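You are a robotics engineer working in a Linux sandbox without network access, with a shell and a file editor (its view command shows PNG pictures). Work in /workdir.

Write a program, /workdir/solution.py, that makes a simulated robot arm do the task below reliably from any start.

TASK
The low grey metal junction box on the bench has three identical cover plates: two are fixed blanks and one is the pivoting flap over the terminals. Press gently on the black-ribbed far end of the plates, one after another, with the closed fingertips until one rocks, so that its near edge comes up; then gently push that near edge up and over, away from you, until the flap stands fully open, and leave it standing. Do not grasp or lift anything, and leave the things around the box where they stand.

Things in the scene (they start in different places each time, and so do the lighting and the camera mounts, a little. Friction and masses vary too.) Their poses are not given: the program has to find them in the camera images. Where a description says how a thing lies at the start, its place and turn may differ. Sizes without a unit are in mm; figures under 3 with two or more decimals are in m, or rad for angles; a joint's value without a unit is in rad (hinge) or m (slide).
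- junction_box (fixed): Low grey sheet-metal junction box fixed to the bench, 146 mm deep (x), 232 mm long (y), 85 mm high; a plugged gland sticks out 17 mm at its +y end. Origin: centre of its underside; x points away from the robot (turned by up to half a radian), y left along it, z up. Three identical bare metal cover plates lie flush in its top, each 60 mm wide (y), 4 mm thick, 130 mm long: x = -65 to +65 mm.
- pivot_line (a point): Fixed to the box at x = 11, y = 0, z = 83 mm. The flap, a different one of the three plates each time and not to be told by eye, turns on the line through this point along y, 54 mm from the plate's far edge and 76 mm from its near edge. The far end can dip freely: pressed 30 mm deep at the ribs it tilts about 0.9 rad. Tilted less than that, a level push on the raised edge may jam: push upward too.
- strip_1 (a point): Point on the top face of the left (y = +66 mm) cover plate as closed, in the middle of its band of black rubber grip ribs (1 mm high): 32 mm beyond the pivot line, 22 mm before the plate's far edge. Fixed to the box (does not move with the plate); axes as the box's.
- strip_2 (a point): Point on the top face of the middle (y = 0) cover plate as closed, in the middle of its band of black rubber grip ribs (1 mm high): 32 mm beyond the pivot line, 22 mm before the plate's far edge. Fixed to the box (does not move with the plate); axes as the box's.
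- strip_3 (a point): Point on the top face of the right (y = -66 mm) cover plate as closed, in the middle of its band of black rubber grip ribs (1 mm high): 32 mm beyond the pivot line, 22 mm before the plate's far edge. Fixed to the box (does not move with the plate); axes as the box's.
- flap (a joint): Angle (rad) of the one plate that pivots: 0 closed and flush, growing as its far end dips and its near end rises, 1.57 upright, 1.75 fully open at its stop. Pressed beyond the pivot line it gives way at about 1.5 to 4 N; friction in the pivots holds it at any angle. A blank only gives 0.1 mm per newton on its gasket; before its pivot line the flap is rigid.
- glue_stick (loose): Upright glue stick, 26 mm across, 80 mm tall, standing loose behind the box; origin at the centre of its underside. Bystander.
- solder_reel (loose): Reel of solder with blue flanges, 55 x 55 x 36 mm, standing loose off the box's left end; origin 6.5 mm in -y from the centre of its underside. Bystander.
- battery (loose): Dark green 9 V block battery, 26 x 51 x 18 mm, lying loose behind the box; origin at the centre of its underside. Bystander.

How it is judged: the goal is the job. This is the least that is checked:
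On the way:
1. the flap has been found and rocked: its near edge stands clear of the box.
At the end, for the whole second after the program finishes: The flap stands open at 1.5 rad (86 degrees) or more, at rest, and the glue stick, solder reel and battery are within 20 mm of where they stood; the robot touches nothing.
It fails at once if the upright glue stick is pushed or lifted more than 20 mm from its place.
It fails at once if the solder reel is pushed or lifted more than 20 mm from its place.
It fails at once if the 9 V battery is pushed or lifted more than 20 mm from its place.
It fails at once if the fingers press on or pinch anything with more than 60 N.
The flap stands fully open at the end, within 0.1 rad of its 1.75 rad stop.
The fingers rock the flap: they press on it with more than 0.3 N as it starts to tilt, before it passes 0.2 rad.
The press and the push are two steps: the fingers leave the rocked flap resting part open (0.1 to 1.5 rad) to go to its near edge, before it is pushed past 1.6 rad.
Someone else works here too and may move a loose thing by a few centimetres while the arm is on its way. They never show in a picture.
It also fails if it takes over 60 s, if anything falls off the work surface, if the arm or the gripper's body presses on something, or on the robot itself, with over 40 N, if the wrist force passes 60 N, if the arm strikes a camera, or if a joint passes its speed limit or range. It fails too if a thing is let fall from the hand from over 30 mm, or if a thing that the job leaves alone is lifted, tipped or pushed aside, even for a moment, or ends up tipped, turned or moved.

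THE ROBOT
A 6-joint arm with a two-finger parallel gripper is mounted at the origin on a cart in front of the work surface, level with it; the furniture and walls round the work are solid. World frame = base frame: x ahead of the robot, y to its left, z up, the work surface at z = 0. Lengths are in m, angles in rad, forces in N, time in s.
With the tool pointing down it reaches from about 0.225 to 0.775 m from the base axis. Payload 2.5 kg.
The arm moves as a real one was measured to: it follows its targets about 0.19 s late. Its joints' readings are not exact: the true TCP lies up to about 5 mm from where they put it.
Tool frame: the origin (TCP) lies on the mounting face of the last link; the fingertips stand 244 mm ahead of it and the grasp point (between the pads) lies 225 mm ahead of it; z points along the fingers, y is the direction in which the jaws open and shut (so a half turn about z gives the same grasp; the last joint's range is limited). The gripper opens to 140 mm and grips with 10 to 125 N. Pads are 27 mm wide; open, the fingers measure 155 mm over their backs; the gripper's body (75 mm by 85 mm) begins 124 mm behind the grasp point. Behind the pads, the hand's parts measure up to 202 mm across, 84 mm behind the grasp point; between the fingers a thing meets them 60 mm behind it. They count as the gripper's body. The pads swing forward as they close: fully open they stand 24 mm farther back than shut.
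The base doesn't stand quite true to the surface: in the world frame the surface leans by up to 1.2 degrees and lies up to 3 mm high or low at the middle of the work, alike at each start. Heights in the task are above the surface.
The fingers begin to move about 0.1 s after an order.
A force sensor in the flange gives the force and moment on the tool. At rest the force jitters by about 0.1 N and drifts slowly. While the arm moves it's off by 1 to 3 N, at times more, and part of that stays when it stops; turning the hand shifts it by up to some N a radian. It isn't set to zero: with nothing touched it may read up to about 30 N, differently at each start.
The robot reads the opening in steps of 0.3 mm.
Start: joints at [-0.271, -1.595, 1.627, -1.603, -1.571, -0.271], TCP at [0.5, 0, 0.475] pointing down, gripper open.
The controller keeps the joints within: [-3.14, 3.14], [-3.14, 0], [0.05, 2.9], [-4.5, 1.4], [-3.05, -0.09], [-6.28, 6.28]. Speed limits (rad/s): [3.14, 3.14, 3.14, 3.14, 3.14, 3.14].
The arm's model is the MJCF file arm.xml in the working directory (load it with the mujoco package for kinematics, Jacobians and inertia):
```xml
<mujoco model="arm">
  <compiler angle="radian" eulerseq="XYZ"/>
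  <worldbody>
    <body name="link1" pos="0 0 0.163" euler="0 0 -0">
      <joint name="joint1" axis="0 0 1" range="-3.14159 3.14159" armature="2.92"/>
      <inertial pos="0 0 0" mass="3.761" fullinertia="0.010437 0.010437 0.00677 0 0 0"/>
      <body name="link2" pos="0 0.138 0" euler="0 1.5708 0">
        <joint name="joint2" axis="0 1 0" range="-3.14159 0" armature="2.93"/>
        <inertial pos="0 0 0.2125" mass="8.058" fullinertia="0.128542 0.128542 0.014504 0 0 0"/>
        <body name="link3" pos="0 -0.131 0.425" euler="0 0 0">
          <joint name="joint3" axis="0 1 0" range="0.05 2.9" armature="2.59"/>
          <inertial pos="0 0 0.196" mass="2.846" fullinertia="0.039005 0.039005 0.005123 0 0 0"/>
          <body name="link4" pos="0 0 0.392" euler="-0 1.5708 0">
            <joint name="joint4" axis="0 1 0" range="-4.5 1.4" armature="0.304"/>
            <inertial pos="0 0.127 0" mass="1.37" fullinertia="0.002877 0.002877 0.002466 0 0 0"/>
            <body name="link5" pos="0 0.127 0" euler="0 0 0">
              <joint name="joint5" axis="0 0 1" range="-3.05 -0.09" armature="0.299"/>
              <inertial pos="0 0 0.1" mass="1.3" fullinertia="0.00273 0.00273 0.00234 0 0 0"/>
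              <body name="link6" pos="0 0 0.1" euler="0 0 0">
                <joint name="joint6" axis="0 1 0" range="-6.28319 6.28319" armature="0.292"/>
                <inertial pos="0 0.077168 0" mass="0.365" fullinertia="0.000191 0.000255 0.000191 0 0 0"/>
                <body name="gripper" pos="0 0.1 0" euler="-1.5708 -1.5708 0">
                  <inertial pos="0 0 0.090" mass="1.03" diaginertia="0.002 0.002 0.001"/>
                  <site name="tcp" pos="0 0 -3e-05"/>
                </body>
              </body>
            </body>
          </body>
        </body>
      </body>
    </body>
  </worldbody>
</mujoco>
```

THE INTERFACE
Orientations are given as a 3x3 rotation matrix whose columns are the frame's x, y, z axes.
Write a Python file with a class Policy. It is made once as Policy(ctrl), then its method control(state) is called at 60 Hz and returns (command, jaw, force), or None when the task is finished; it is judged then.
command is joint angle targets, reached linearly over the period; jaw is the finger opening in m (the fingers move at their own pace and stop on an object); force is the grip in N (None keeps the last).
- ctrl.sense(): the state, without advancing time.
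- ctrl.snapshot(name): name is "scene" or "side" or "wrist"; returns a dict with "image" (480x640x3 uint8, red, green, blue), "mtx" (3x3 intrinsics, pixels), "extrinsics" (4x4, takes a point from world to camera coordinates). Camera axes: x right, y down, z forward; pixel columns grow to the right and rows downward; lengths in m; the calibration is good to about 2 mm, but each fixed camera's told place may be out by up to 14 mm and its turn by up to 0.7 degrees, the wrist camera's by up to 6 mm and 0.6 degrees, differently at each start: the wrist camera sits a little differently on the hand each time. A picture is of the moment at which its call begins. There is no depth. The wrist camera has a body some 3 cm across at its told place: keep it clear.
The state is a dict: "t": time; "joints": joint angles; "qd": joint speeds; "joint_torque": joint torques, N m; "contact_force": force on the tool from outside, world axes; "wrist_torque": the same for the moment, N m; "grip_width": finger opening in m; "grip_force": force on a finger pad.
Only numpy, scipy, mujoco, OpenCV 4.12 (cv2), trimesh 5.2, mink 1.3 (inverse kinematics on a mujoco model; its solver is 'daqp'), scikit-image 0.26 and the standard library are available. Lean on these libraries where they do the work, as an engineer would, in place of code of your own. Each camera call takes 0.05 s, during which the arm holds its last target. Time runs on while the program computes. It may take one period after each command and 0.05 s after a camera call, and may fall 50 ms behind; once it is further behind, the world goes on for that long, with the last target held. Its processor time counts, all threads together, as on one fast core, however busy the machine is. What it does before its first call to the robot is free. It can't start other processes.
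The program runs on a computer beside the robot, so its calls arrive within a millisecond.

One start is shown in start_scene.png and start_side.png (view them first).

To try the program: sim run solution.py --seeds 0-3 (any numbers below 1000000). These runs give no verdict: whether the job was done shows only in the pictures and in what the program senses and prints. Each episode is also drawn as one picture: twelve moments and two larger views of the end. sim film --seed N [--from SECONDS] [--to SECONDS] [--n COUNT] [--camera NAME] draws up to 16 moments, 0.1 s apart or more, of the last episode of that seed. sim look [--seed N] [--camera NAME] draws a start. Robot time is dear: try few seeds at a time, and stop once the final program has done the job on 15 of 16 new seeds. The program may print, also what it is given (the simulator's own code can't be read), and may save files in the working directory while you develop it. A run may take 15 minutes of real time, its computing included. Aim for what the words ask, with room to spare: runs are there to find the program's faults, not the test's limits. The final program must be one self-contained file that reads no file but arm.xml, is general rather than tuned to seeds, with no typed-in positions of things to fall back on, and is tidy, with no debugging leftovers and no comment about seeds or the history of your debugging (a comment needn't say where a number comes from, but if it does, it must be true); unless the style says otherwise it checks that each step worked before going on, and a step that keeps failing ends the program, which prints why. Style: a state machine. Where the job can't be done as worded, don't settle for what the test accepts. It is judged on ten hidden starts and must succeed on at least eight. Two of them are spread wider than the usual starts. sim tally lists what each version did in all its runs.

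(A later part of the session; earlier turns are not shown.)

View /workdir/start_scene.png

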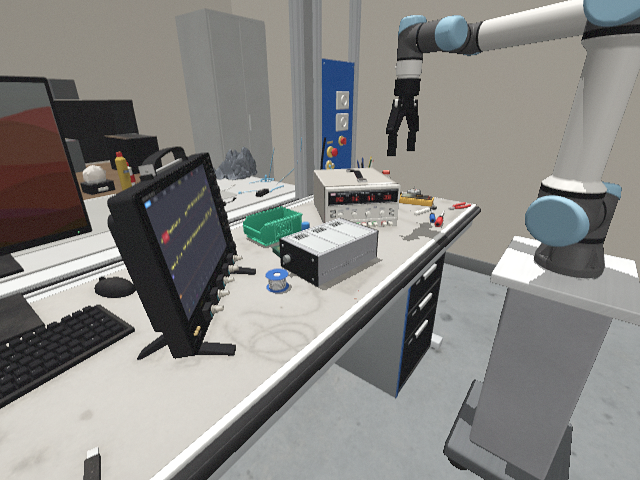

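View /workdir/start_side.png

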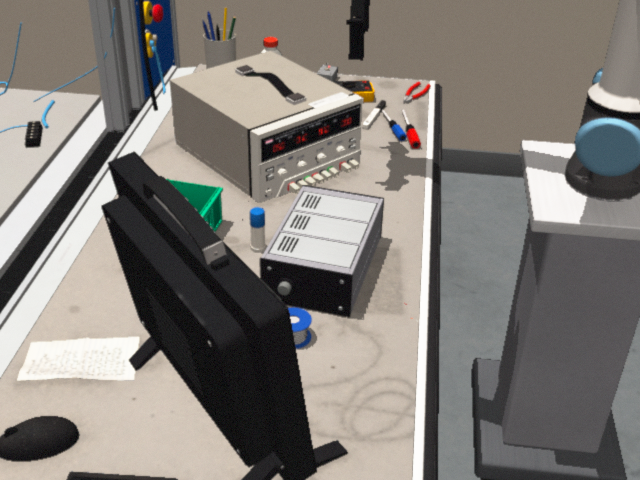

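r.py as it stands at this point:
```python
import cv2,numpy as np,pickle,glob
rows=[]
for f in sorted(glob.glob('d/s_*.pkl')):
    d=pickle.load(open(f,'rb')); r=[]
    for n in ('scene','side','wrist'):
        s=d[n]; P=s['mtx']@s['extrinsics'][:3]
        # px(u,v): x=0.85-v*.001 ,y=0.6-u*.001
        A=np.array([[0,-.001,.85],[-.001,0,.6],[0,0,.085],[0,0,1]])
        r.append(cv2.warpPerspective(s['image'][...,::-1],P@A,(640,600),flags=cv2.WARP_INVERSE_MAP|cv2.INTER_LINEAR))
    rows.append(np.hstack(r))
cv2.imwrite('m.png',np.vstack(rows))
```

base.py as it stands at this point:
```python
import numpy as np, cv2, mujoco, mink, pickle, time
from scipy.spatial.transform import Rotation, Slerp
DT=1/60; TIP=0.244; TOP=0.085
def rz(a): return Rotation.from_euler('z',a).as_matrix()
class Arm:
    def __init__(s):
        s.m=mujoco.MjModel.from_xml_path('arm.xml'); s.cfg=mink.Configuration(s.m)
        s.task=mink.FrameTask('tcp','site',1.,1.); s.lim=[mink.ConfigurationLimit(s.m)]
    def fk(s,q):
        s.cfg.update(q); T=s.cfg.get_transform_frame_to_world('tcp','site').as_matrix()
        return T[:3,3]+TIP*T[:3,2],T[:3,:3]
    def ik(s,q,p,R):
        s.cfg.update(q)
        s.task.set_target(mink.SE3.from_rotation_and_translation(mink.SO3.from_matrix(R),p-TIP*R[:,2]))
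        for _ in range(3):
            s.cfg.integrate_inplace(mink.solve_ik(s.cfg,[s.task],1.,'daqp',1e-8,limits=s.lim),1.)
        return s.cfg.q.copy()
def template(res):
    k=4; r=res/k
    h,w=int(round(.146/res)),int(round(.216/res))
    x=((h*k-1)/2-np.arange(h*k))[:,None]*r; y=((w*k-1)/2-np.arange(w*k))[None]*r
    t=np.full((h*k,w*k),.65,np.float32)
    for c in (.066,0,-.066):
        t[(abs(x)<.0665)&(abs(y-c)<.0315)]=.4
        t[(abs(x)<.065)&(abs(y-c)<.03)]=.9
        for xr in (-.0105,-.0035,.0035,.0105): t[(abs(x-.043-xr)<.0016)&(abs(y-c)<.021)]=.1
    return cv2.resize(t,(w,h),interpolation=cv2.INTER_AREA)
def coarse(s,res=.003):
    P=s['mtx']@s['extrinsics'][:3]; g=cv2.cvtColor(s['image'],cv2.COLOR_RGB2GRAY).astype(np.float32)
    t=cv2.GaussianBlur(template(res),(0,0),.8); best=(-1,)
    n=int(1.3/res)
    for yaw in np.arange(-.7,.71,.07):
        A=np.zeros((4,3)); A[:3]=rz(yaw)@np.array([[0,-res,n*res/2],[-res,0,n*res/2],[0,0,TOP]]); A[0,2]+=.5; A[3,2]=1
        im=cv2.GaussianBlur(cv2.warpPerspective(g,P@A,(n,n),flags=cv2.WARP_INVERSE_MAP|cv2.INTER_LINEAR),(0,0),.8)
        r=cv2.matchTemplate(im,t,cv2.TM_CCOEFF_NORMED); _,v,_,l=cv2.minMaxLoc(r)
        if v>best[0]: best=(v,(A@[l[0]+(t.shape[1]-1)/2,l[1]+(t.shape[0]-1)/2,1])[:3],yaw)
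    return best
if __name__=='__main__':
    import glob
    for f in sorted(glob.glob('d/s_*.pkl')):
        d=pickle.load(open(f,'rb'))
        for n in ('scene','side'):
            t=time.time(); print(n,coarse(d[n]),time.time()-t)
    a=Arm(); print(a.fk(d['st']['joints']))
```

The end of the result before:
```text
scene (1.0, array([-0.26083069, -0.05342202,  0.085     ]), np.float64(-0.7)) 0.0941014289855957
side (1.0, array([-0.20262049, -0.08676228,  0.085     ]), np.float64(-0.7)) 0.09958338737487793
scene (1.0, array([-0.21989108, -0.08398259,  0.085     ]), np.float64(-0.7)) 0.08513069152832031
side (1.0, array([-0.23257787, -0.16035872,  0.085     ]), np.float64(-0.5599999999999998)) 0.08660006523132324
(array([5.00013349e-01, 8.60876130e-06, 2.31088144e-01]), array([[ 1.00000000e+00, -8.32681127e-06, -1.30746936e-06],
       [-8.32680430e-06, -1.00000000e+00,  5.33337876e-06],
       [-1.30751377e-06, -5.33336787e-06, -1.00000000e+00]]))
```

```bash
cd /workdir; python3 - <<'E'
s=open('base.py').read()
s=s.replace("r=cv2.matchTemplate(im,t,cv2.TM_CCOEFF_NORMED);","im+=np.random.default_rng(0).normal(0,2,im.shape).astype(np.float32); r=cv2.matchTemplate(im,t,cv2.TM_CCOEFF_NORMED);")
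open('base.py','w').write(s)
E
python3 base.py
```

```text
scene (0.7929220199584961, array([0.44472526, 0.26250896, 0.085     ]), np.float64(-0.0699999999999994)) 0.14579248428344727
side (0.8119926452636719, array([0.4595, 0.294 , 0.085 ]), np.float64(6.661338147750939e-16)) 0.1487720012664795
scene (0.7824588418006897, array([0.50693534, 0.41300866, 0.085     ]), np.float64(0.1400000000000008)) 0.13149118423461914
side (0.8893993496894836, array([0.51241777, 0.3956034 , 0.085     ]), np.float64(0.1400000000000008)) 0.14331936836242676
(array([5.00013349e-01, 8.60876130e-06, 2.31088144e-01]), array([[ 1.00000000e+00, -8.32681127e-06, -1.30746936e-06],
       [-8.32680430e-06, -1.00000000e+00,  5.33337876e-06],
       [-1.30751377e-06, -5.33336787e-06, -1.00000000e+00]]))
```

```bash
cd /workdir; cat > p1.py <<'E'
exec(open('base.py').read().split("if __name__")[0])
DOWN=np.diag([1.,-1,-1])
class Policy:
    def __init__(s,ctrl):
        s.c=ctrl; s.a=Arm(); s.g=s.run(); s.D={'snaps':[],'log':[]}; s.q=None
    def control(s,st):
        s.st=st
        if s.q is None: s.q=st['joints'].copy(); s.p,s.R=s.a.fk(s.q)
        try: next(s.g)
        except StopIteration:
            pickle.dump(s.D,open('d/p1_%d.pkl'%(time.time()*1000),'wb')); return None
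        s.q=s.a.ik(s.q,s.p,s.R)
        s.D['log'].append(np.r_[st['t'],s.p,s.a.fk(st['joints'])[0],st['contact_force'],st['wrist_torque'],st['grip_width'],st['grip_force']])
        return s.q,0.,20.
    def move(s,p,R,T,w=.5):
        p0=s.p.copy(); sl=Slerp([0,1],Rotation.from_matrix([s.R,R])); n=int(T/DT)
        for i in range(1,n+1):
            u=i/n; u=u**3*(10-15*u+6*u*u); s.p=p0+(p-p0)*u; s.R=sl(min(u,1)).as_matrix(); yield
        for i in range(int(w/DT)): yield
    def snap(s,*names):
        s.D['snaps'].append(dict({n:s.c.snapshot(n) for n in names},st=s.st))
    def run(s):
        v,c,yaw=coarse(s.c.snapshot('side')); print(v,c,yaw); B=rz(yaw); R=B@DOWN
        s.D['box']=(c,yaw)
        yield from s.move(c+B@[-.07,0,.146],R,2); s.snap('wrist','side','scene')
        yield from s.move(c+B@[-.07,0,.06],R,1); s.snap('wrist','side','scene')
        yield from s.move(c+B@[.0,0,.04],rz(np.pi/2)@R,2); s.snap('wrist','side','scene')
        yield from s.move(c+B@[.035,0,.02],R,2); s.snap('wrist','side','scene')
E
sim run p1.py --seeds 0-1; python3 -c "
import pickle,glob,cv2,numpy as np
r=[]
for f in sorted(glob.glob('d/p1_*')):
    D=pickle.load(open(f,'rb'))
    for n in ('wrist','side'): r.append(np.hstack([s[n]['image'][...,::-1] for s in D['snaps'][1:]]))
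cv2.imwrite('m.png',np.vstack(r))"
```

View /workdir/m.png

```text
seed 0: ran (11.02 s, 0.07 s of it while the program computed)
  peaks (forces smoothed over 0.04 s; joint_speed as a share of its limit): {'wrist_N': 0.6, 'joint_speed': 0.47}
  printed:
    0.8119544386863708 [0.4595 0.294  0.085 ] 6.661338147750939e-16
seed 1: ran (11.06 s, 0.11 s of it while the program computed)
  peaks (forces smoothed over 0.04 s; joint_speed as a share of its limit): {'wrist_N': 0.75, 'joint_speed': 0.47}
  printed:
    0.8897827863693237 [0.51241777 0.3956034  0.085     ] 0.1400000000000008
seed 0 drawn, picture: /workdir/pics/film_4_0.png
seed 1 drawn, picture: /workdir/pics/film_4_1.png
2 run
```

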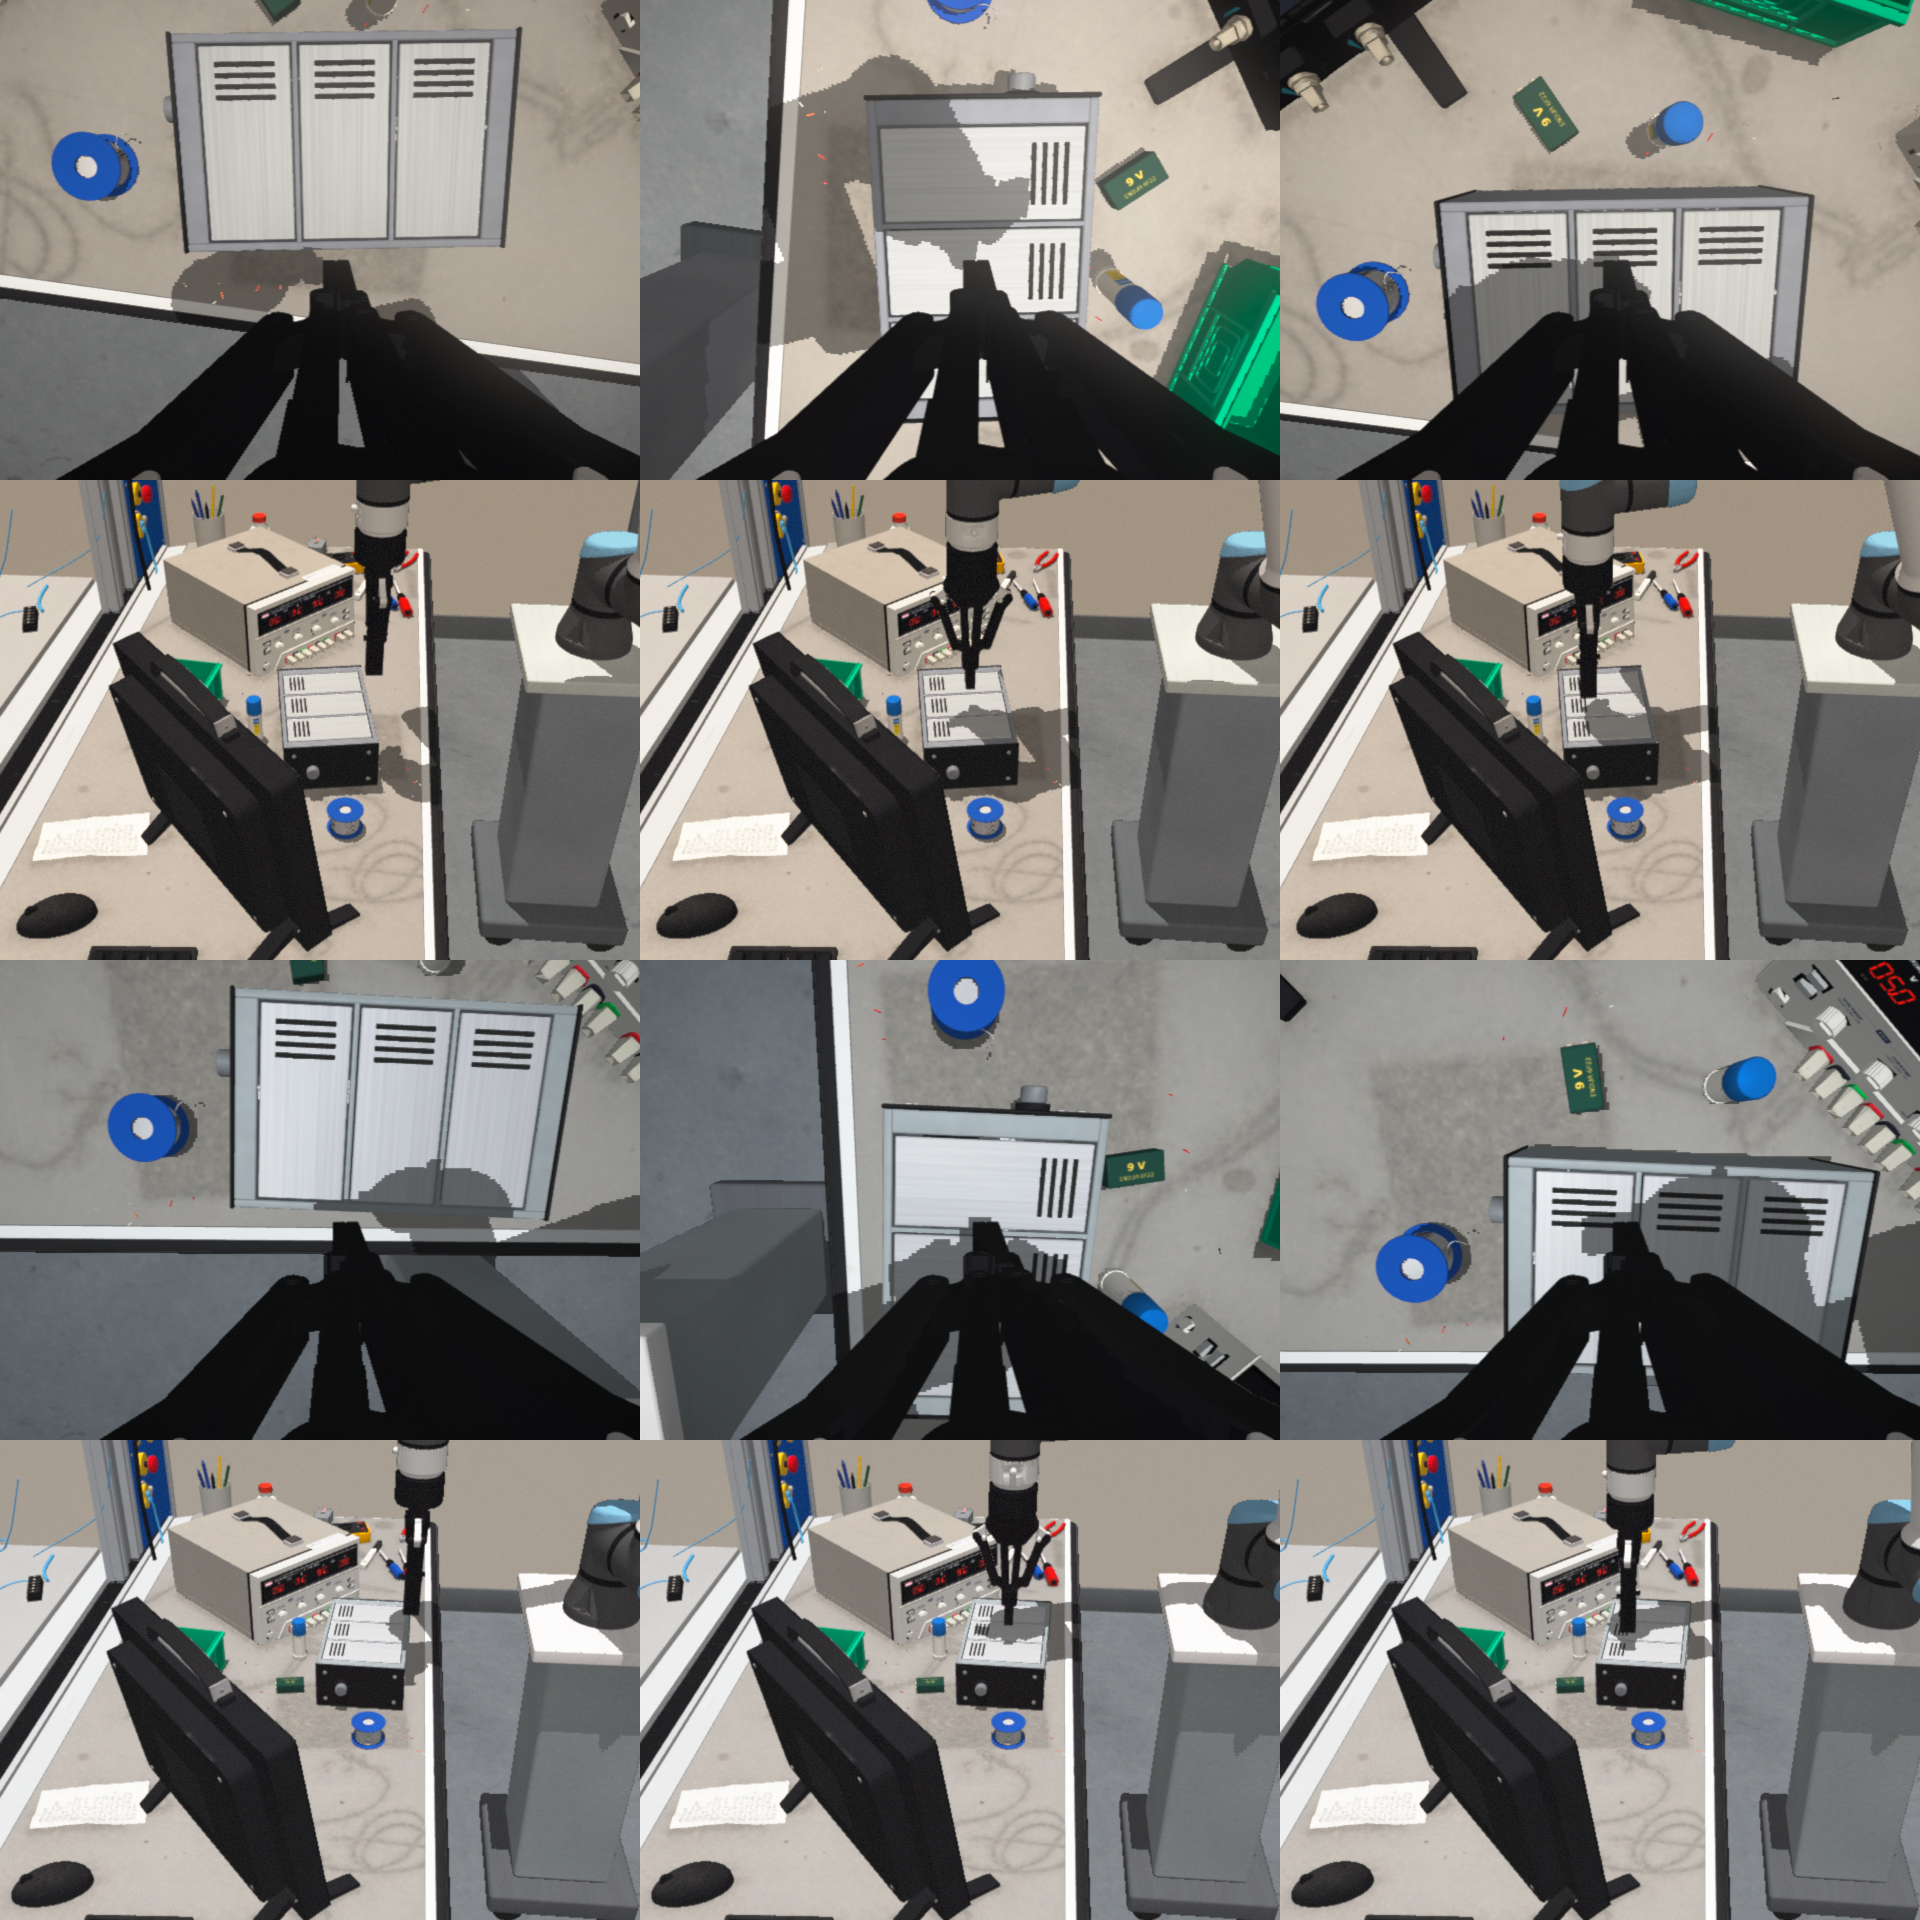

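```bash
cd /workdir; cat > r.py <<'E'
import cv2,numpy as np,pickle,glob
from base import *
rows=[]
for f in sorted(glob.glob('d/p1_*.pkl')):
    D=pickle.load(open(f,'rb')); c,yaw=D['box']; r=[]
    for k in (0,1):
        s=D['snaps'][k]['wrist'];P=s['mtx']@s['extrinsics'][:3]; res=.0003
        A=np.zeros((4,3)); A[:3]=rz(yaw)@np.array([[0,-res,.1],[-res,0,.144],[0,0,0]]); A[:3,2]+=c; A[3,2]=1
        r.append(cv2.warpPerspective(s['image'][...,::-1],P@A,(960,660),flags=cv2.WARP_INVERSE_MAP|cv2.INTER_CUBIC))
    rows.append(np.hstack(r))
    L=np.array(D['log']); np.set_printoptions(precision=4,suppress=True,linewidth=160)
    print(L[::15,[0,1,2,3,4,5,6,7,8,9,13]])
cv2.imwrite('m.png',np.vstack(rows))
E
python3 r.py; python3 -c "import matplotlib"
```

View /workdir/m.png

```text
[[  0.       0.5      0.       0.2311   0.5      0.       0.2311   2.7473 -17.432   -7.9179   0.1401]
 [  0.4083   0.4989   0.0074   0.2311   0.4999   0.0008   0.2311   2.8532 -17.659   -7.8601   0.1053]
 [  0.6583   0.4936   0.0434   0.2311   0.4979   0.015    0.2311   3.4827 -18.1477  -8.6542   0.0426]
 [  0.9083   0.4836   0.1115   0.2311   0.4918   0.0587   0.231    2.8247 -17.0101  -8.9241   0.    ]
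 [  1.1583   0.4707   0.1989   0.231    0.4818   0.1314   0.2311   1.4697 -19.0158  -9.9771   0.    ]
 [  1.4083   0.458    0.2849   0.231    0.4693   0.2183   0.2312   4.4893 -16.8368  -8.3206   0.    ]
 [  1.6583   0.4485   0.3492   0.231    0.457    0.2992   0.2312   2.5055 -14.8245  -9.0826   0.    ]
 [  1.9083   0.4439   0.3807   0.231    0.448    0.3559   0.2311   4.0197 -15.9857  -6.83     0.    ]
 [  2.1583   0.4431   0.3858   0.231    0.4439   0.381    0.231    3.5871 -16.3876  -8.6564   0.    ]
 [  2.4083   0.4431   0.3858   0.231    0.4432   0.3855   0.231    3.4481 -16.987   -8.0238   0.    ]
 [  2.6583   0.4431   0.3858   0.231    0.4431   0.3858   0.231    3.2494 -17.0002  -8.1546   0.    ]
 [  3.0583   0.4431   0.3858   0.2205   0.4432   0.3859   0.2298   3.3385 -17.2194  -7.528    0.    ]
 [  3.3083   0.4431   0.3858   0.1853   0.4433   0.386    0.2123   2.8199 -15.9768  -7.3787   0.    ]
 [  3.5583   0.4431   0.3858   0.1525   0.4433   0.3859   0.1769   2.6143 -17.0319  -8.4468   0.    ]
 [  3.8083   0.4431   0.3858   0.145    0.4431   0.3858   0.1509   3.2268 -16.7287  -8.2678   0.    ]
 [  4.0583   0.4431   0.3858   0.145    0.4431   0.3858   0.1455   3.4099 -16.4574  -7.4981   0.    ]
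 [  4.3083   0.4431   0.3858   0.145    0.4431   0.3858   0.1451   3.2635 -16.7764  -7.6196   0.    ]
 [  4.7083   0.4444   0.386    0.1446   0.4433   0.3858   0.1449   3.3483 -17.2216  -7.8053   0.    ]
 [  4.9583   0.4509   0.3869   0.1428   0.4458   0.3862   0.1442   2.3122 -17.6602  -7.8359   0.    ]
 [  5.2083   0.4631   0.3887   0.1392   0.4536   0.3873   0.142    3.8409 -15.7245  -8.0034   0.    ]
 [  5.4583   0.4788   0.3909   0.1347   0.4667   0.3892   0.1383   4.1333 -14.9099  -7.8679   0.    ]
 [  5.7083   0.4943   0.393    0.1302   0.4823   0.3914   0.1337   3.422  -13.6746  -9.9323   0.    ]
 [  5.9583   0.5058   0.3947   0.1269   0.4969   0.3934   0.1295   2.6543 -12.113   -8.8636   0.    ]
 [  6.2083   0.5115   0.3955   0.1253   0.5071   0.3948   0.1265   2.9592 -10.432   -7.193    0.    ]
 [  6.4583   0.5124   0.3956   0.125    0.5115   0.3955   0.1252   2.961  -10.5276  -8.1027   0.    ]
 [  6.7083   0.5124   0.3956   0.125    0.5123   0.3956   0.125    2.8938 -10.5743  -7.4594   0.    ]
 [  6.9583   0.5124   0.3956   0.125    0.5124   0.3956   0.125    3.1247 -10.1723  -7.7081   0.    ]
 [  7.3583   0.5131   0.3957   0.1246   0.5125   0.3956   0.125    2.6293 -10.6705  -7.3296   0.    ]
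 [  7.6083   0.5163   0.3962   0.1228   0.5138   0.3958   0.1242   2.8039 -10.6918  -8.4327   0.    ]
 [  7.8583   0.5224   0.397    0.1192   0.5177   0.3964   0.122    2.8655 -11.2294  -8.1071   0.    ]
 [  8.1083   0.5303   0.3981   0.1147   0.5242   0.3973   0.1182   4.0634 -12.1961  -7.2453   0.    ]
 [  8.3583   0.538    0.3992   0.1102   0.532    0.3984   0.1137   3.302  -14.3188  -7.9321   0.    ]
 [  8.6083   0.5438   0.4      0.1069   0.5393   0.3994   0.1095   3.746  -14.2253  -8.6759   0.    ]
 [  8.8583   0.5466   0.4004   0.1053   0.5444   0.4001   0.1065   3.2022 -17.3182  -7.0736   0.    ]
 [  9.1083   0.5471   0.4005   0.105    0.5466   0.4004   0.1052   3.0394 -17.4586  -7.6968   0.    ]
 [  9.3583   0.5471   0.4005   0.105    0.547    0.4005   0.105    2.8099 -16.8806  -7.5995   0.    ]]
[[  0.       0.5      0.       0.2311   0.5     -0.       0.2311   9.5055  18.3322 -30.7104   0.1401]
 [  0.375    0.4979   0.0056   0.2311   0.4998   0.0006   0.2311   9.2784  18.1956 -30.3827   0.1053]
 [  0.625    0.4876   0.0331   0.2311   0.4958   0.0114   0.231    9.0867  17.6487 -31.3137   0.0426]
 [  0.875    0.4681   0.085    0.2311   0.4835   0.0448   0.231    9.4647  17.2961 -31.5396   0.    ]
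 [  1.125    0.443    0.1516   0.231    0.4631   0.1004   0.2311   9.542   18.6198 -30.8421   0.    ]
 [  1.375    0.4184   0.2171   0.231    0.4384   0.1668   0.2311   9.3362  19.8816 -32.4003   0.    ]
 [  1.625    0.4      0.2661   0.231    0.415    0.2284   0.231    9.6711  19.6264 -29.4783   0.    ]
 [  1.875    0.391    0.2901   0.231    0.3984   0.2713   0.231    9.643   18.5777 -30.9031   0.    ]
 [  2.125    0.3895   0.294    0.231    0.3909   0.2904   0.231    8.737   18.5453 -31.1909   0.    ]
 [  2.375    0.3895   0.294    0.231    0.3896   0.2937   0.231    9.087   17.9911 -31.1299   0.    ]
 [  2.625    0.3895   0.294    0.231    0.3895   0.294    0.231    9.4584  17.852  -31.1359   0.    ]
 [  3.025    0.3895   0.294    0.2205   0.3896   0.294    0.2298   9.4963  17.8082 -30.0137   0.    ]
 [  3.275    0.3895   0.294    0.1853   0.3897   0.2941   0.2123   9.6039  18.4513 -29.2127   0.    ]
 [  3.525    0.3895   0.294    0.1525   0.3898   0.2941   0.1769  10.1446  18.5681 -31.515    0.    ]
 [  3.775    0.3895   0.294    0.145    0.3895   0.294    0.151    9.4853  17.8752 -30.5862   0.    ]
 [  4.025    0.3895   0.294    0.145    0.3895   0.294    0.1455   9.0203  18.862  -30.3634   0.    ]
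 [  4.275    0.3895   0.294    0.145    0.3895   0.294    0.145    9.37    18.7431 -30.2258   0.    ]
 [  4.675    0.3908   0.294    0.1446   0.3897   0.294    0.145    9.01    18.5554 -30.6306   0.    ]
 [  4.925    0.3974   0.294    0.1428   0.3922   0.294    0.1443   8.8185  18.7559 -30.3116   0.    ]
 [  5.175    0.4097   0.294    0.1392   0.4002   0.294    0.142    6.5884  16.5062 -31.4151   0.    ]
 [  5.425    0.4256   0.294    0.1347   0.4134   0.294    0.1383   4.8064  18.3507 -31.3686   0.    ]
 [  5.675    0.4412   0.294    0.1302   0.4291   0.294    0.1337   4.2603  16.9709 -29.7971   0.    ]
 [  5.925    0.4529   0.294    0.1269   0.4438   0.294    0.1295   3.0542  15.2554 -29.068    0.    ]
 [  6.175    0.4586   0.294    0.1253   0.4541   0.294    0.1266   0.9351  13.6428 -29.4595   0.    ]
 [  6.425    0.4595   0.294    0.125    0.4586   0.294    0.1252   0.6307  13.1263 -31.1835   0.    ]
 [  6.675    0.4595   0.294    0.125    0.4594   0.294    0.125    1.0329  13.3137 -30.4784   0.    ]
 [  6.925    0.4595   0.294    0.125    0.4595   0.294    0.125    0.9212  13.6074 -30.8801   0.    ]
 [  7.325    0.4602   0.294    0.1246   0.4596   0.294    0.125    1.333   13.3788 -30.7294   0.    ]
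 [  7.575    0.4634   0.294    0.1228   0.4609   0.294    0.1242   1.6694  14.0198 -31.3957   0.    ]
 [  7.825    0.4696   0.294    0.1192   0.4648   0.294    0.122    1.8412  15.3142 -31.082    0.    ]
 [  8.075    0.4775   0.294    0.1147   0.4714   0.294    0.1182   2.7561  17.673  -31.0204   0.    ]
 [  8.325    0.4853   0.294    0.1102   0.4793   0.294    0.1137   4.6882  15.5524 -29.6252   0.    ]
 [  8.575    0.4912   0.294    0.1069   0.4866   0.294    0.1095   6.8702  17.9408 -31.8877   0.    ]
 [  8.825    0.494    0.294    0.1053   0.4918   0.294    0.1066   8.0927  18.9626 -32.0525   0.    ]
 [  9.075    0.4945   0.294    0.105    0.4941   0.294    0.1053   8.4891  17.8717 -30.4251   0.    ]
 [  9.325    0.4945   0.294    0.105    0.4945   0.294    0.105    8.9346  18.5124 -30.4096   0.    ]]
Traceback (most recent call last):
  File "<string>", line 1, in <module>
    import matplotlib
ModuleNotFoundError: No module named 'matplotlib'
```

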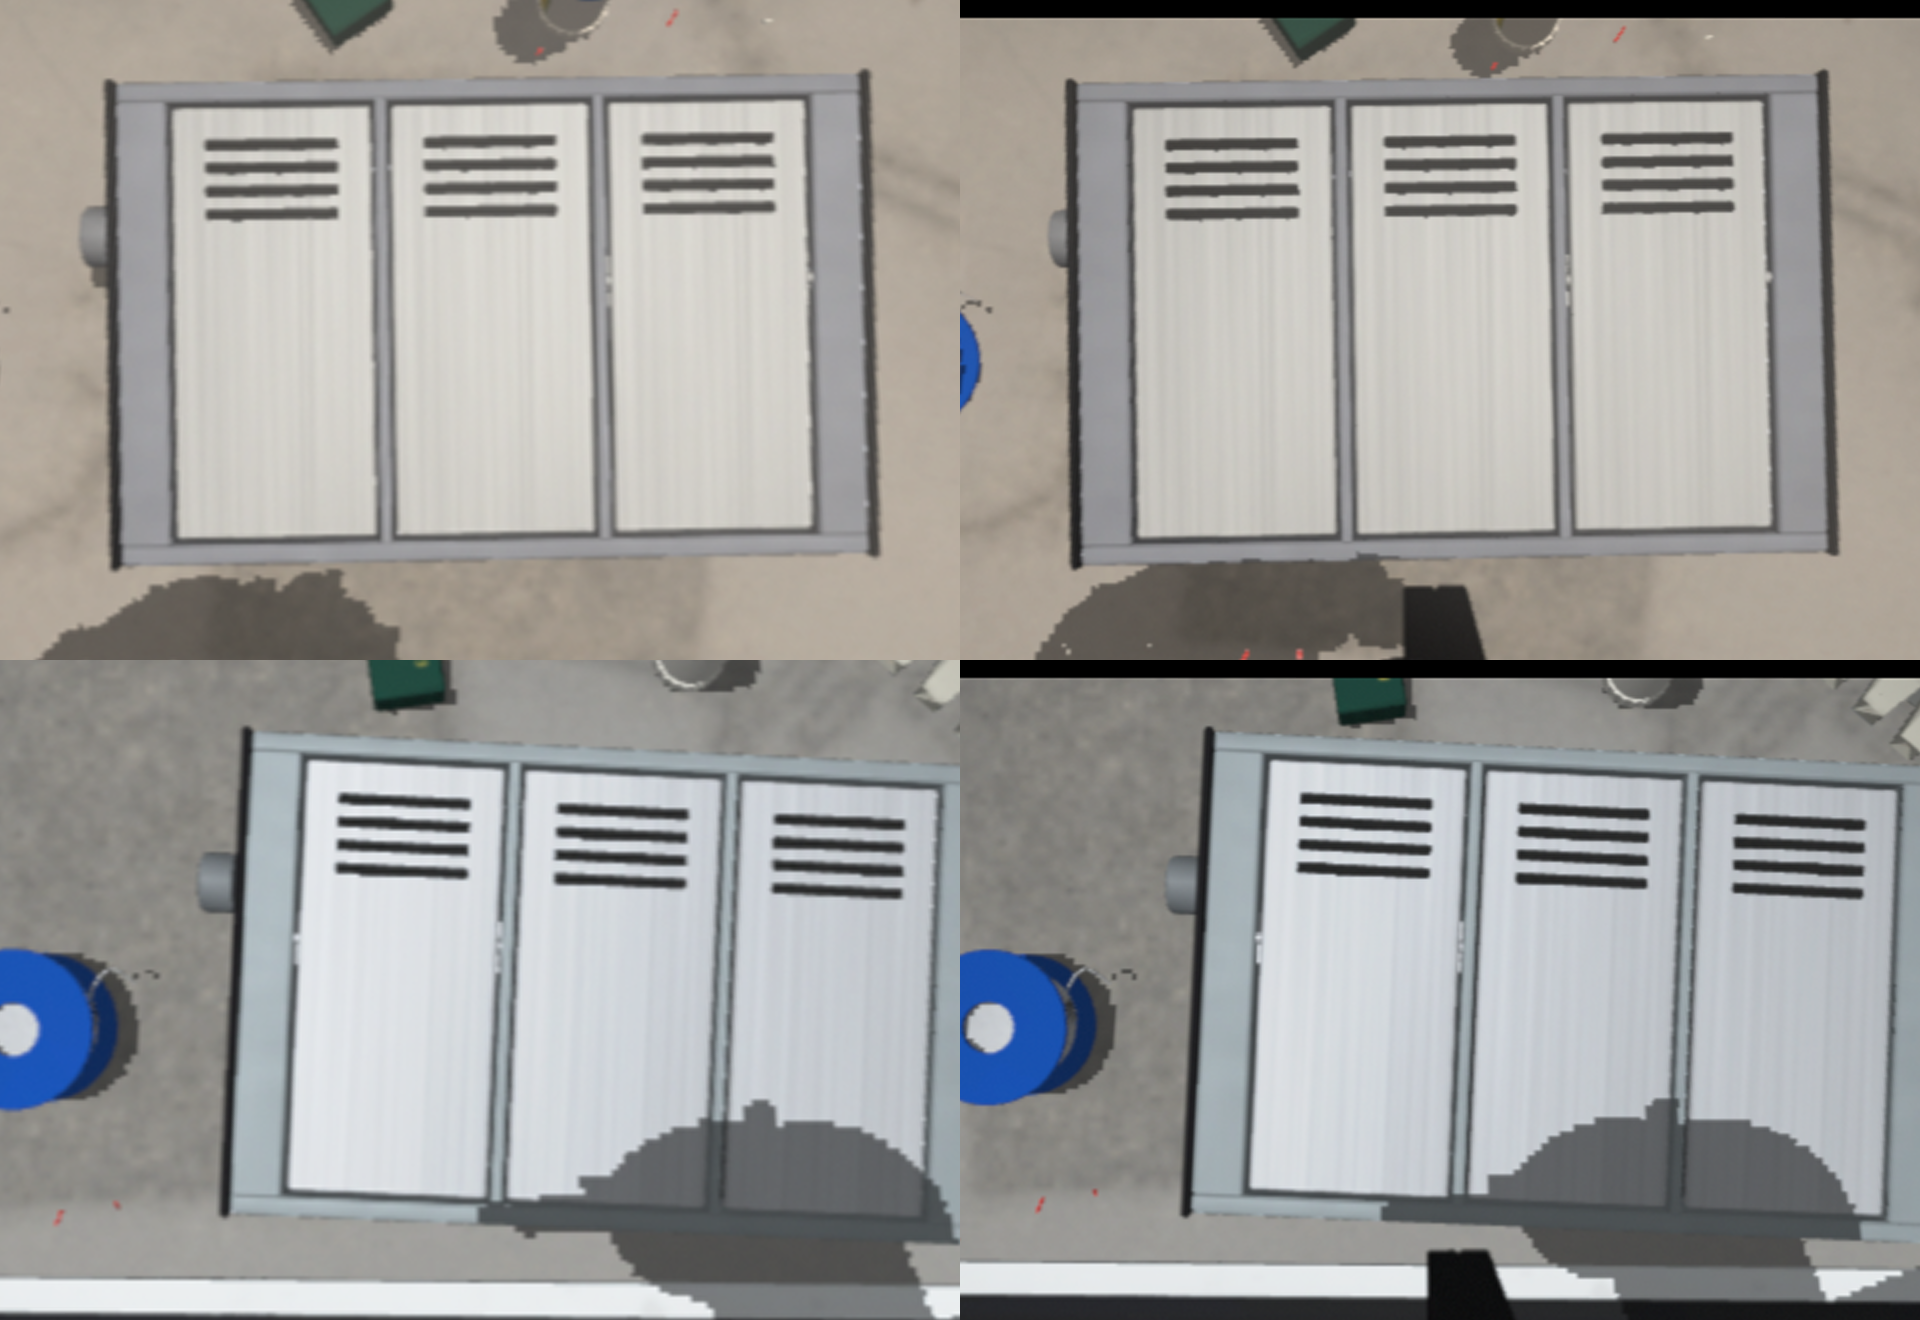

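```bash
cd /workdir; cat > solution.py <<'E'
"""Find the pivoting flap of the junction box by pressing its plates, then push it open.

A state machine. Each state is a generator method of Policy that yields once per control period
and returns the next state.

    LOCATE -> SURVEY -> PRESS -> ROCK -> INSPECT -> PUSH -> INSPECT -> DONE

The closed fingers point down throughout, with the jaws along the box's y axis, so that a flat side
of the fingers and the wrist camera both face away from the robot.
"""
from collections import deque
from enum import Enum, auto

import cv2
import mink
import mujoco
import numpy as np
from scipy.optimize import least_squares
from scipy.spatial.transform import Rotation, Slerp

PERIOD = 1 / 60
SETTLE = 0.5                    # s for the arm to catch up with its target

# Hand.
TIP_AHEAD = 0.244               # fingertips ahead of the TCP
TIP_HALF_WIDTH = 0.0135         # along tool x
GRIP_FORCE = 30.0
TOOL_DOWN = np.diag([1.0, -1.0, -1.0])

# Box. The "lid frame" has the box's axes and its origin at the centre of the top face.
BOX_HEIGHT = 0.085
LID_SIZE = (0.146, 0.216)       # the top between the two end plates
PLATE_Y = (0.066, 0.0, -0.066)
PLATE_HALF_LENGTH, PLATE_HALF_WIDTH, PLATE_HALF_THICKNESS = 0.065, 0.030, 0.002
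PLATE_GAP = 0.002
STRIP_X = 0.043
RIB_OFFSETS = (-0.0105, -0.0035, 0.0035, 0.0105)
RIB_HALF_WIDTH, RIB_HALF_LENGTH, RIB_HEIGHT = 0.0015, 0.020, 0.001
PIVOT_X, PIVOT_Z = 0.011, -0.002
NEAR_ARM = 0.076                # pivot line to the near edge
STOP_ANGLE = 1.75

# Motion; heights are those of the fingertips in the lid frame.
SURVEY_POINT = np.array([-0.075, 0.0, 0.09])
CLEAR_HEIGHT = 0.095            # above the flap at any angle
CLEAR_X = -0.090                # before the flap at any angle
HOVER_HEIGHT = 0.012
PROBE_DEPTH = 0.010             # a plate that lets the fingers this deep is the flap
ROCK_DEPTH = 0.028
EDGE_OVERLAP = 0.015            # how far the fingertips reach below the edge they push
STOP_OVERTRAVEL = 0.010

# Forces, N.
TOUCH_FORCE = 2.5
BLANK_FORCE = 9.5
JAM_FORCE = 15.0
STOP_FORCE = 6.0

MAX_TRIES = 3
TIME_LIMIT = 57.0


class State(Enum):
    LOCATE = auto()
    SURVEY = auto()
    PRESS = auto()
    ROCK = auto()
    INSPECT = auto()
    PUSH = auto()
    DONE = auto()
    FAILED = auto()


def turn_z(angle):
    return Rotation.from_euler("z", angle).as_matrix()


class Lid:
    """Pose of the lid frame in the world."""

    def __init__(self, origin, yaw):
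        self.origin, self.yaw, self.axes = np.array(origin, float), yaw, turn_z(yaw)

    def to_world(self, points):
        return np.asarray(points) @ self.axes.T + self.origin

    def to_lid(self, points):
        return (np.asarray(points) - self.origin) @ self.axes


class Arm:
    """Kinematics of the closed fingertips."""

    def __init__(self):
        model = mujoco.MjModel.from_xml_path("arm.xml")
        self.config = mink.Configuration(model)
        self.task = mink.FrameTask("tcp", "site", position_cost=1.0, orientation_cost=1.0)
        self.limits = [mink.ConfigurationLimit(model)]

    def forward(self, joints):
        self.config.update(joints)
        pose = self.config.get_transform_frame_to_world("tcp", "site").as_matrix()
        return pose[:3, 3] + TIP_AHEAD * pose[:3, 2], pose[:3, :3]

    def inverse(self, joints, tip, axes):
        self.config.update(joints)
        self.task.set_target(mink.SE3.from_rotation_and_translation(
            mink.SO3.from_matrix(axes), tip - TIP_AHEAD * axes[:, 2]))
        for _ in range(2):
            step = mink.solve_ik(self.config, [self.task], 1.0, "daqp", 1e-6, limits=self.limits)
            self.config.integrate_inplace(step, 1.0)
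        return self.config.q.copy()


class View:
    """A grey picture with its calibration."""

    def __init__(self, shot):
        self.grey = cv2.cvtColor(shot["image"], cv2.COLOR_RGB2GRAY).astype(np.float32)
        self.mtx, self.extrinsics = shot["mtx"], np.array(shot["extrinsics"], float)

    def project(self, points):
        rays = (points @ self.extrinsics[:3, :3].T + self.extrinsics[:3, 3]) @ self.mtx.T
        return rays[..., :2] / rays[..., 2:]

    def plan(self, lid, shape, pixel):
        """The picture as a plan of the lid's plane, centred on its origin: x up, y left."""
        to_world = np.vstack([lid.axes @ plan_to_lid(shape, pixel), [0, 0, 1]])
        to_world[:3, 2] += lid.origin
        return cv2.warpPerspective(self.grey, self.mtx @ self.extrinsics[:3] @ to_world, shape[::-1],
                                   flags=cv2.INTER_LINEAR | cv2.WARP_INVERSE_MAP)

    def anchor_to_fingertips(self, tip, axes):
        """Shift the told camera place so that the fingertips' front edge lies where it is seen."""
        edge = tip + TIP_HALF_WIDTH * axes[:, 0]
        told = self.project(edge)
        left, top = np.round(told).astype(int) - 40
        window = self.grey[top:top + 80, left:left + 80]
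        _, labels = cv2.connectedComponents(cv2.morphologyEx(
            (window < 38).astype(np.uint8), cv2.MORPH_OPEN, np.ones((9, 9), np.uint8)))
        fingers = (labels == labels[-1, 40]) & (labels > 0)
        rows = np.flatnonzero(fingers.sum(axis=1) > 15)
        if len(rows) == 0 or not 15 < rows[0] < 65:
            return False
        columns = np.flatnonzero(fingers[rows[0] + 2])
        if len(columns) > 36:
            return False
        seen = np.array([left + columns.mean(), top + rows[0] - 0.5])
        depth = self.extrinsics[2] @ np.append(edge, 1)
        self.extrinsics[:2, 3] += (seen - told) * depth / self.mtx[0, 0]
        self.dbg = seen - told
        return True


def plan_to_lid(shape, pixel):
    """Matrix from a plan's (column, row, 1) to lid coordinates."""
    return pixel * np.array([[0, -1, (shape[0] - 1) / 2], [-1, 0, (shape[1] - 1) / 2], [0, 0, 0]])


def draw_lid(pixel):
    """Plan of the closed lid: grey frame, bright plates, dark gaps and ribs."""
    shape = [round(size / pixel) for size in LID_SIZE]
    fine = 4
    x, y = np.meshgrid(*[(np.arange(n * fine)[::-1] - (n * fine - 1) / 2) * pixel / fine
                         for n in shape], indexing="ij")
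    plan = np.full(x.shape, 150, np.float32)
    for plate_y in PLATE_Y:
        outside = np.maximum(abs(x) - PLATE_HALF_LENGTH, abs(y - plate_y) - PLATE_HALF_WIDTH)
        plan[outside < PLATE_GAP] = 70
        plan[outside < 0] = 210
        for offset in RIB_OFFSETS:
            plan[(abs(x - STRIP_X - offset) < RIB_HALF_WIDTH)
                 & (abs(y - plate_y) < RIB_HALF_LENGTH)] = 40
    return cv2.resize(plan, shape[::-1], interpolation=cv2.INTER_AREA)


def dark_lines(plan, pixel):
    """Contrast of thin dark lines, the same in light and in shadow."""
    size = round(0.007 / pixel) | 1
    lines = cv2.morphologyEx(np.log(plan + 15), cv2.MORPH_BLACKHAT, np.ones((size, size), np.uint8))
    return cv2.GaussianBlur(lines, (0, 0), 1.0)


def search_lid(view, guess, reach, turns, pixel, feature):
    """Best (score, Lid) within `reach` of a guess, by template matching at each of the turns."""
    template = feature(draw_lid(pixel), pixel)
    shape = tuple(n + 2 * round(reach / pixel) for n in template.shape)
    # A faint fixed dither keeps blank regions from dividing zero by zero in the correlation.
    dither = np.random.default_rng(0).normal(0, 0.05 * template.std(), shape).astype(np.float32)
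    best = (-1.0, guess)
    for turn in turns:
        frame = Lid(guess.origin, guess.yaw + turn)
        plan = feature(view.plan(frame, shape, pixel), pixel) + dither
        scores = cv2.matchTemplate(plan, template, cv2.TM_CCOEFF_NORMED)
        _, score, _, place = cv2.minMaxLoc(scores)
        if score > best[0]:
            offset = plan_to_lid(scores.shape, pixel) @ [*place, 1]
            best = (score, Lid(frame.to_world(offset), frame.yaw))
    return best


def find_lid_from_afar(view, centre):
    """Rough (score, Lid) from a fixed camera."""
    return search_lid(view, Lid([*centre[:2], BOX_HEIGHT], 0.0), 0.6, np.arange(-0.7, 0.71, 0.07),
                      0.003, lambda plan, _: cv2.GaussianBlur(plan, (0, 0), 0.8))


def find_lid_nearby(view, guess):
    """Exact (score, Lid) from the wrist camera, height included."""
    pixel = 0.001
    _, lid = search_lid(view, guess, 0.08, np.arange(-0.16, 0.17, 0.02), pixel, dark_lines)
    template = dark_lines(draw_lid(pixel), pixel)
    try:
        score, warp = cv2.findTransformECC(
            template, dark_lines(view.plan(lid, template.shape, pixel), pixel),
            np.eye(2, 3, dtype=np.float32), cv2.MOTION_AFFINE,
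            (cv2.TERM_CRITERIA_COUNT | cv2.TERM_CRITERIA_EPS, 60, 1e-5), None, 1)
    except cv2.error:
        return 0.0, guess
    rows, columns = template.shape
    corners = np.array([[c, r, 1] for c in (0, columns) for r in (0, rows)], float)
    to_lid = plan_to_lid(template.shape, pixel)
    model = corners @ to_lid.T
    seen = view.project(lid.to_world(corners @ np.vstack([warp, [0, 0, 1]]).T @ to_lid.T))
    fit = least_squares(lambda p: (view.project(Lid(p[:3], p[3]).to_world(model)) - seen).ravel(),
                        [*lid.origin, lid.yaw]).x
    return score, Lid(fit[:3], fit[3])


def pushing_point(angle, plate_y):
    """Where the fingertips are, in the lid frame, when they hold the near edge at this angle."""
    sin, cos = np.sin(angle), np.cos(angle)
    height = NEAR_ARM * np.sin(min(angle, np.pi / 2)) - EDGE_OVERLAP
    if angle < np.pi / 2:       # the side of the fingers bears on the edge
        face = -NEAR_ARM * cos - PLATE_HALF_THICKNESS * sin
    else:                       # the fingertips bear on the underside, just below the edge
        face = -(PLATE_HALF_THICKNESS + height * cos) / sin
    return np.array([PIVOT_X + face - TIP_HALF_WIDTH, plate_y, PIVOT_Z + height])


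class Policy:
    def __init__(self, ctrl):
        self.ctrl = ctrl
        self.arm = Arm()
        self.handlers = {State.LOCATE: self.locate, State.SURVEY: self.survey,
                         State.PRESS: self.press, State.ROCK: self.rock,
                         State.INSPECT: self.inspect, State.PUSH: self.push}
        self.tries = dict.fromkeys(State, 0)
        self.forces = deque(maxlen=20)
        self.force_zero = np.zeros(3)
        self.lid = None
        self.plate = 0
        self.angle = 0.0
        self.sensed = ctrl.sense()
        self.command = np.array(self.sensed["joints"])
        self.target, self.axes = self.arm.forward(self.command)
        self.enter(State.LOCATE)

    def control(self, state):
        self.sensed = state
        self.forces.append(np.array(state["contact_force"]))
        if state["t"] > TIME_LIMIT:
            self.enter(self.fail("out of time"))
        while self.state in self.handlers:
            try:
                next(self.steps)
            except StopIteration as end:
                self.enter(end.value)
            else:
                self.command = self.arm.inverse(self.command, self.target, self.axes)
                return self.command, 0.0, GRIP_FORCE
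        return None

    def enter(self, state):
        self.state = state
        if state in self.handlers:
            self.steps = self.handlers[state]()

    def report(self, text):
        print(f"{self.sensed['t']:5.1f} s {self.state.name}: {text}")

    def fail(self, why):
        self.report(f"giving up: {why}")
        return State.FAILED

    def retry(self, state, why):
        """Go back to a state, unless it has been tried too often."""
        self.tries[state] += 1
        if self.tries[state] >= MAX_TRIES:
            return self.fail(why)
        self.report(f"{why}; back to {state.name}")
        return state

    # States

    def locate(self):
        """Find the box roughly in the fixed cameras."""
        yield from self.wait(0.1)
        found = [find_lid_from_afar(View(self.ctrl.snapshot(name)), self.target)
                 for name in ("side", "scene")]
        score, self.lid = max(found, key=lambda match: match[0])
        self.report(f"{[(round(s,2), l.origin.round(3), round(l.yaw,2)) for s,l in found]}")
        if score < 0.55:
            return self.retry(State.LOCATE, "the fixed cameras do not show the box")
        return State.SURVEY

    def survey(self):
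        """Measure the box with the wrist camera, relative to the fingertips."""
        yield from self.move([*SURVEY_POINT[:2], self.lid.to_lid(self.target)[2]], 0.25)
        yield from self.move(SURVEY_POINT)
        yield from self.wait(SETTLE)
        score, lid = find_lid_nearby(View(self.ctrl.snapshot("wrist")), self.lid)
        if score < 0.6:
            return self.retry(State.SURVEY, "the wrist camera does not show the plates")
        self.report(f"{score:.2f} {lid.origin} {lid.yaw}")
        self.lid = lid
        yield from self.move([-0.02, 0, 0.03])
        yield from self.wait(SETTLE)
        view = View(self.ctrl.snapshot("wrist"))
        told = view.extrinsics.copy()
        ok = view.anchor_to_fingertips(*self.arm.forward(self.sensed["joints"]))
        if not ok:
            return self.retry(State.SURVEY, "the wrist camera does not show the fingertips")
        shift = told[:3, :3].T @ (view.extrinsics[:3, 3] - told[:3, 3])
        self.report(f"tip {view.dbg} shift {shift}")
        self.lid = Lid(lid.origin - shift, lid.yaw)
        return State.PRESS

    def press(self):
        """Press the ribs of the current plate: a blank pushes back, the flap gives way."""
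        hover = np.array([STRIP_X, PLATE_Y[self.plate], HOVER_HEIGHT])
        yield from self.move(hover)
        yield from self.zero_force()
        touched = False
        while self.tip()[2] > -PROBE_DEPTH:
            force = self.force()[2]
            if force > BLANK_FORCE:
                self.report(f"plate {self.plate + 1} is a blank {self.tip()}")
                self.hold()
                yield from self.move(hover)
                self.plate += 1
                if self.plate < len(PLATE_Y):
                    return State.PRESS
                return self.fail("no plate gives way")
            touched = force > TOUCH_FORCE
            yield from self.advance([0, 0, -0.002 if touched else -0.004])
        self.report(f"plate {self.plate + 1} gives way")
        return State.ROCK

    def rock(self):
        """Press on until the near edge stands well up, then draw the fingers straight out."""
        while self.lid.to_lid(self.target)[2] > -ROCK_DEPTH:
            if np.linalg.norm(self.force()) > JAM_FORCE:
                self.hold()
                break
            yield from self.advance([0, 0, -0.012])
        yield from self.wait(0.3)
        yield from self.move([STRIP_X, PLATE_Y[self.plate], CLEAR_HEIGHT])
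        self.angle = 0.9
        return State.INSPECT

    def inspect(self):
        yield from self.move([CLEAR_X, PLATE_Y[self.plate], CLEAR_HEIGHT])
        yield from self.wait(SETTLE)
        for n in ('wrist', 'side', 'scene'):
            self.ctrl.snapshot(n)
        return State.PUSH if self.angle < 1.5 else State.DONE

    def push(self):
        """Carry the near edge up and over along its arc until the stop is felt."""
        plate_y = PLATE_Y[self.plate]
        angle = self.angle - 0.15
        start = pushing_point(angle, plate_y)
        yield from self.move([CLEAR_X, plate_y, start[2]])
        yield from self.move(start)
        yield from self.zero_force()
        while angle < STOP_ANGLE + 0.2:
            if -self.force()[0] > STOP_FORCE:
                break
            angle += PERIOD * (0.3 if angle < 1.6 else 0.06)
            self.target = self.lid.to_world(pushing_point(angle, plate_y))
            yield
        self.hold()
        self.report(f"angle {angle} {self.tip()} {pushing_point(1.75, plate_y)}")
        yield from self.move(self.tip() - [0.03, 0, 0])
        yield from self.move([CLEAR_X, plate_y, CLEAR_HEIGHT])
        self.angle = angle
        return State.INSPECT

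    # Senses and motions, in the lid frame

    def tip(self):
        return self.lid.to_lid(self.arm.forward(self.sensed["joints"])[0])

    def force(self):
        return (np.mean(list(self.forces)[-3:], axis=0) - self.force_zero) @ self.lid.axes

    def zero_force(self):
        yield from self.wait(SETTLE + 0.2)
        self.force_zero = np.mean(self.forces, axis=0)

    def wait(self, seconds):
        for _ in range(round(seconds / PERIOD)):
            yield

    def hold(self):
        """Take back the lead that the target has over the arm."""
        self.target = self.lid.to_world(self.tip())

    def advance(self, velocity):
        self.target = self.target + self.lid.axes @ velocity * PERIOD
        yield

    def move(self, point, speed=0.12):
        """Minimum-jerk straight move at this mean speed, turning the hand square to the box."""
        start, end = self.target, self.lid.to_world(point)
        turn = Rotation.from_matrix([self.axes, self.lid.axes @ TOOL_DOWN])
        seconds = max(0.4, np.linalg.norm(end - start) / speed, (turn[0].inv() * turn[1]).magnitude() / 0.6)
        slerp = Slerp([0, 1], turn)
        for u in np.linspace(0, 1, round(seconds / PERIOD) + 1)[1:]:
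            share = min(1.0, u ** 3 * (10 - 15 * u + 6 * u * u))
            self.target, self.axes = start + share * (end - start), slerp(share).as_matrix()
            yield
E
cat > mkdev.sh <<'E'
cat solution.py > dev.py
cat >> dev.py <<'X'

import pickle, time
_P=Policy
class _C:
    def __init__(s,c,D): s.c=c; s.D=D; s.p=None
    def sense(s): return s.c.sense()
    def snapshot(s,n):
        r=s.c.snapshot(n); l=s.p.lid
        s.D['snaps'].append(dict(r,name=n,st=s.p.sensed,state=s.p.state.name,plate=s.p.plate,lid=None if l is None else (l.origin.copy(),l.yaw))); return r
class Policy(_P):
    def __init__(s,c):
        s.D={'snaps':[],'log':[]}; w=_C(c,s.D); w.p=s; super().__init__(w)
    def control(s,st):
        r=super().control(st)
        if s.lid is not None:
            s.D['log'].append(np.r_[st['t'],s.state.value,s.lid.to_lid(s.target)*1e3,s.tip()*1e3,(st['contact_force']-s.force_zero)@s.lid.axes,st['grip_width']*1e3,st['grip_force']])
        if r is None:
            f='d/r_%d.pkl'%(time.time()*1000%1e9); pickle.dump(s.D,open(f,'wb')); print(f)
        return r
X
E
sh mkdev.sh; sim run dev.py --seeds 1
```

```text
seed 1: ran (11.07 s, 0.39 s of it while the program computed)
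  peaks (forces smoothed over 0.04 s; joint_speed as a share of its limit): {'wrist_N': 1.42, 'joint_speed': 0.29}
  printed:
      0.1 s LOCATE: [(0.88, array([0.514, 0.396, 0.085]), np.float64(0.21)), (0.73, array([0.505, 0.413, 0.085]), np.float64(0.14))]
      2.8 s SURVEY: 0.93 [0.51734042 0.39243955 0.08216523] 0.15432848300144184
      4.1 s SURVEY: the wrist camera does not show the fingertips; back to SURVEY
      5.6 s SURVEY: 0.93 [0.51753778 0.39264526 0.08232271] 0.1547770766872231
      6.9 s SURVEY: the wrist camera does not show the fingertips; back to SURVEY
      8.4 s SURVEY: 0.93 [0.51752682 0.39264692 0.08227038] 0.1547704084767521
      9.7 s SURVEY: giving up: the wrist camera does not show the fingertips
    d/r_215144607.pkl
seed 1 drawn, picture: /workdir/pics/film_5_1.png
1 run
```

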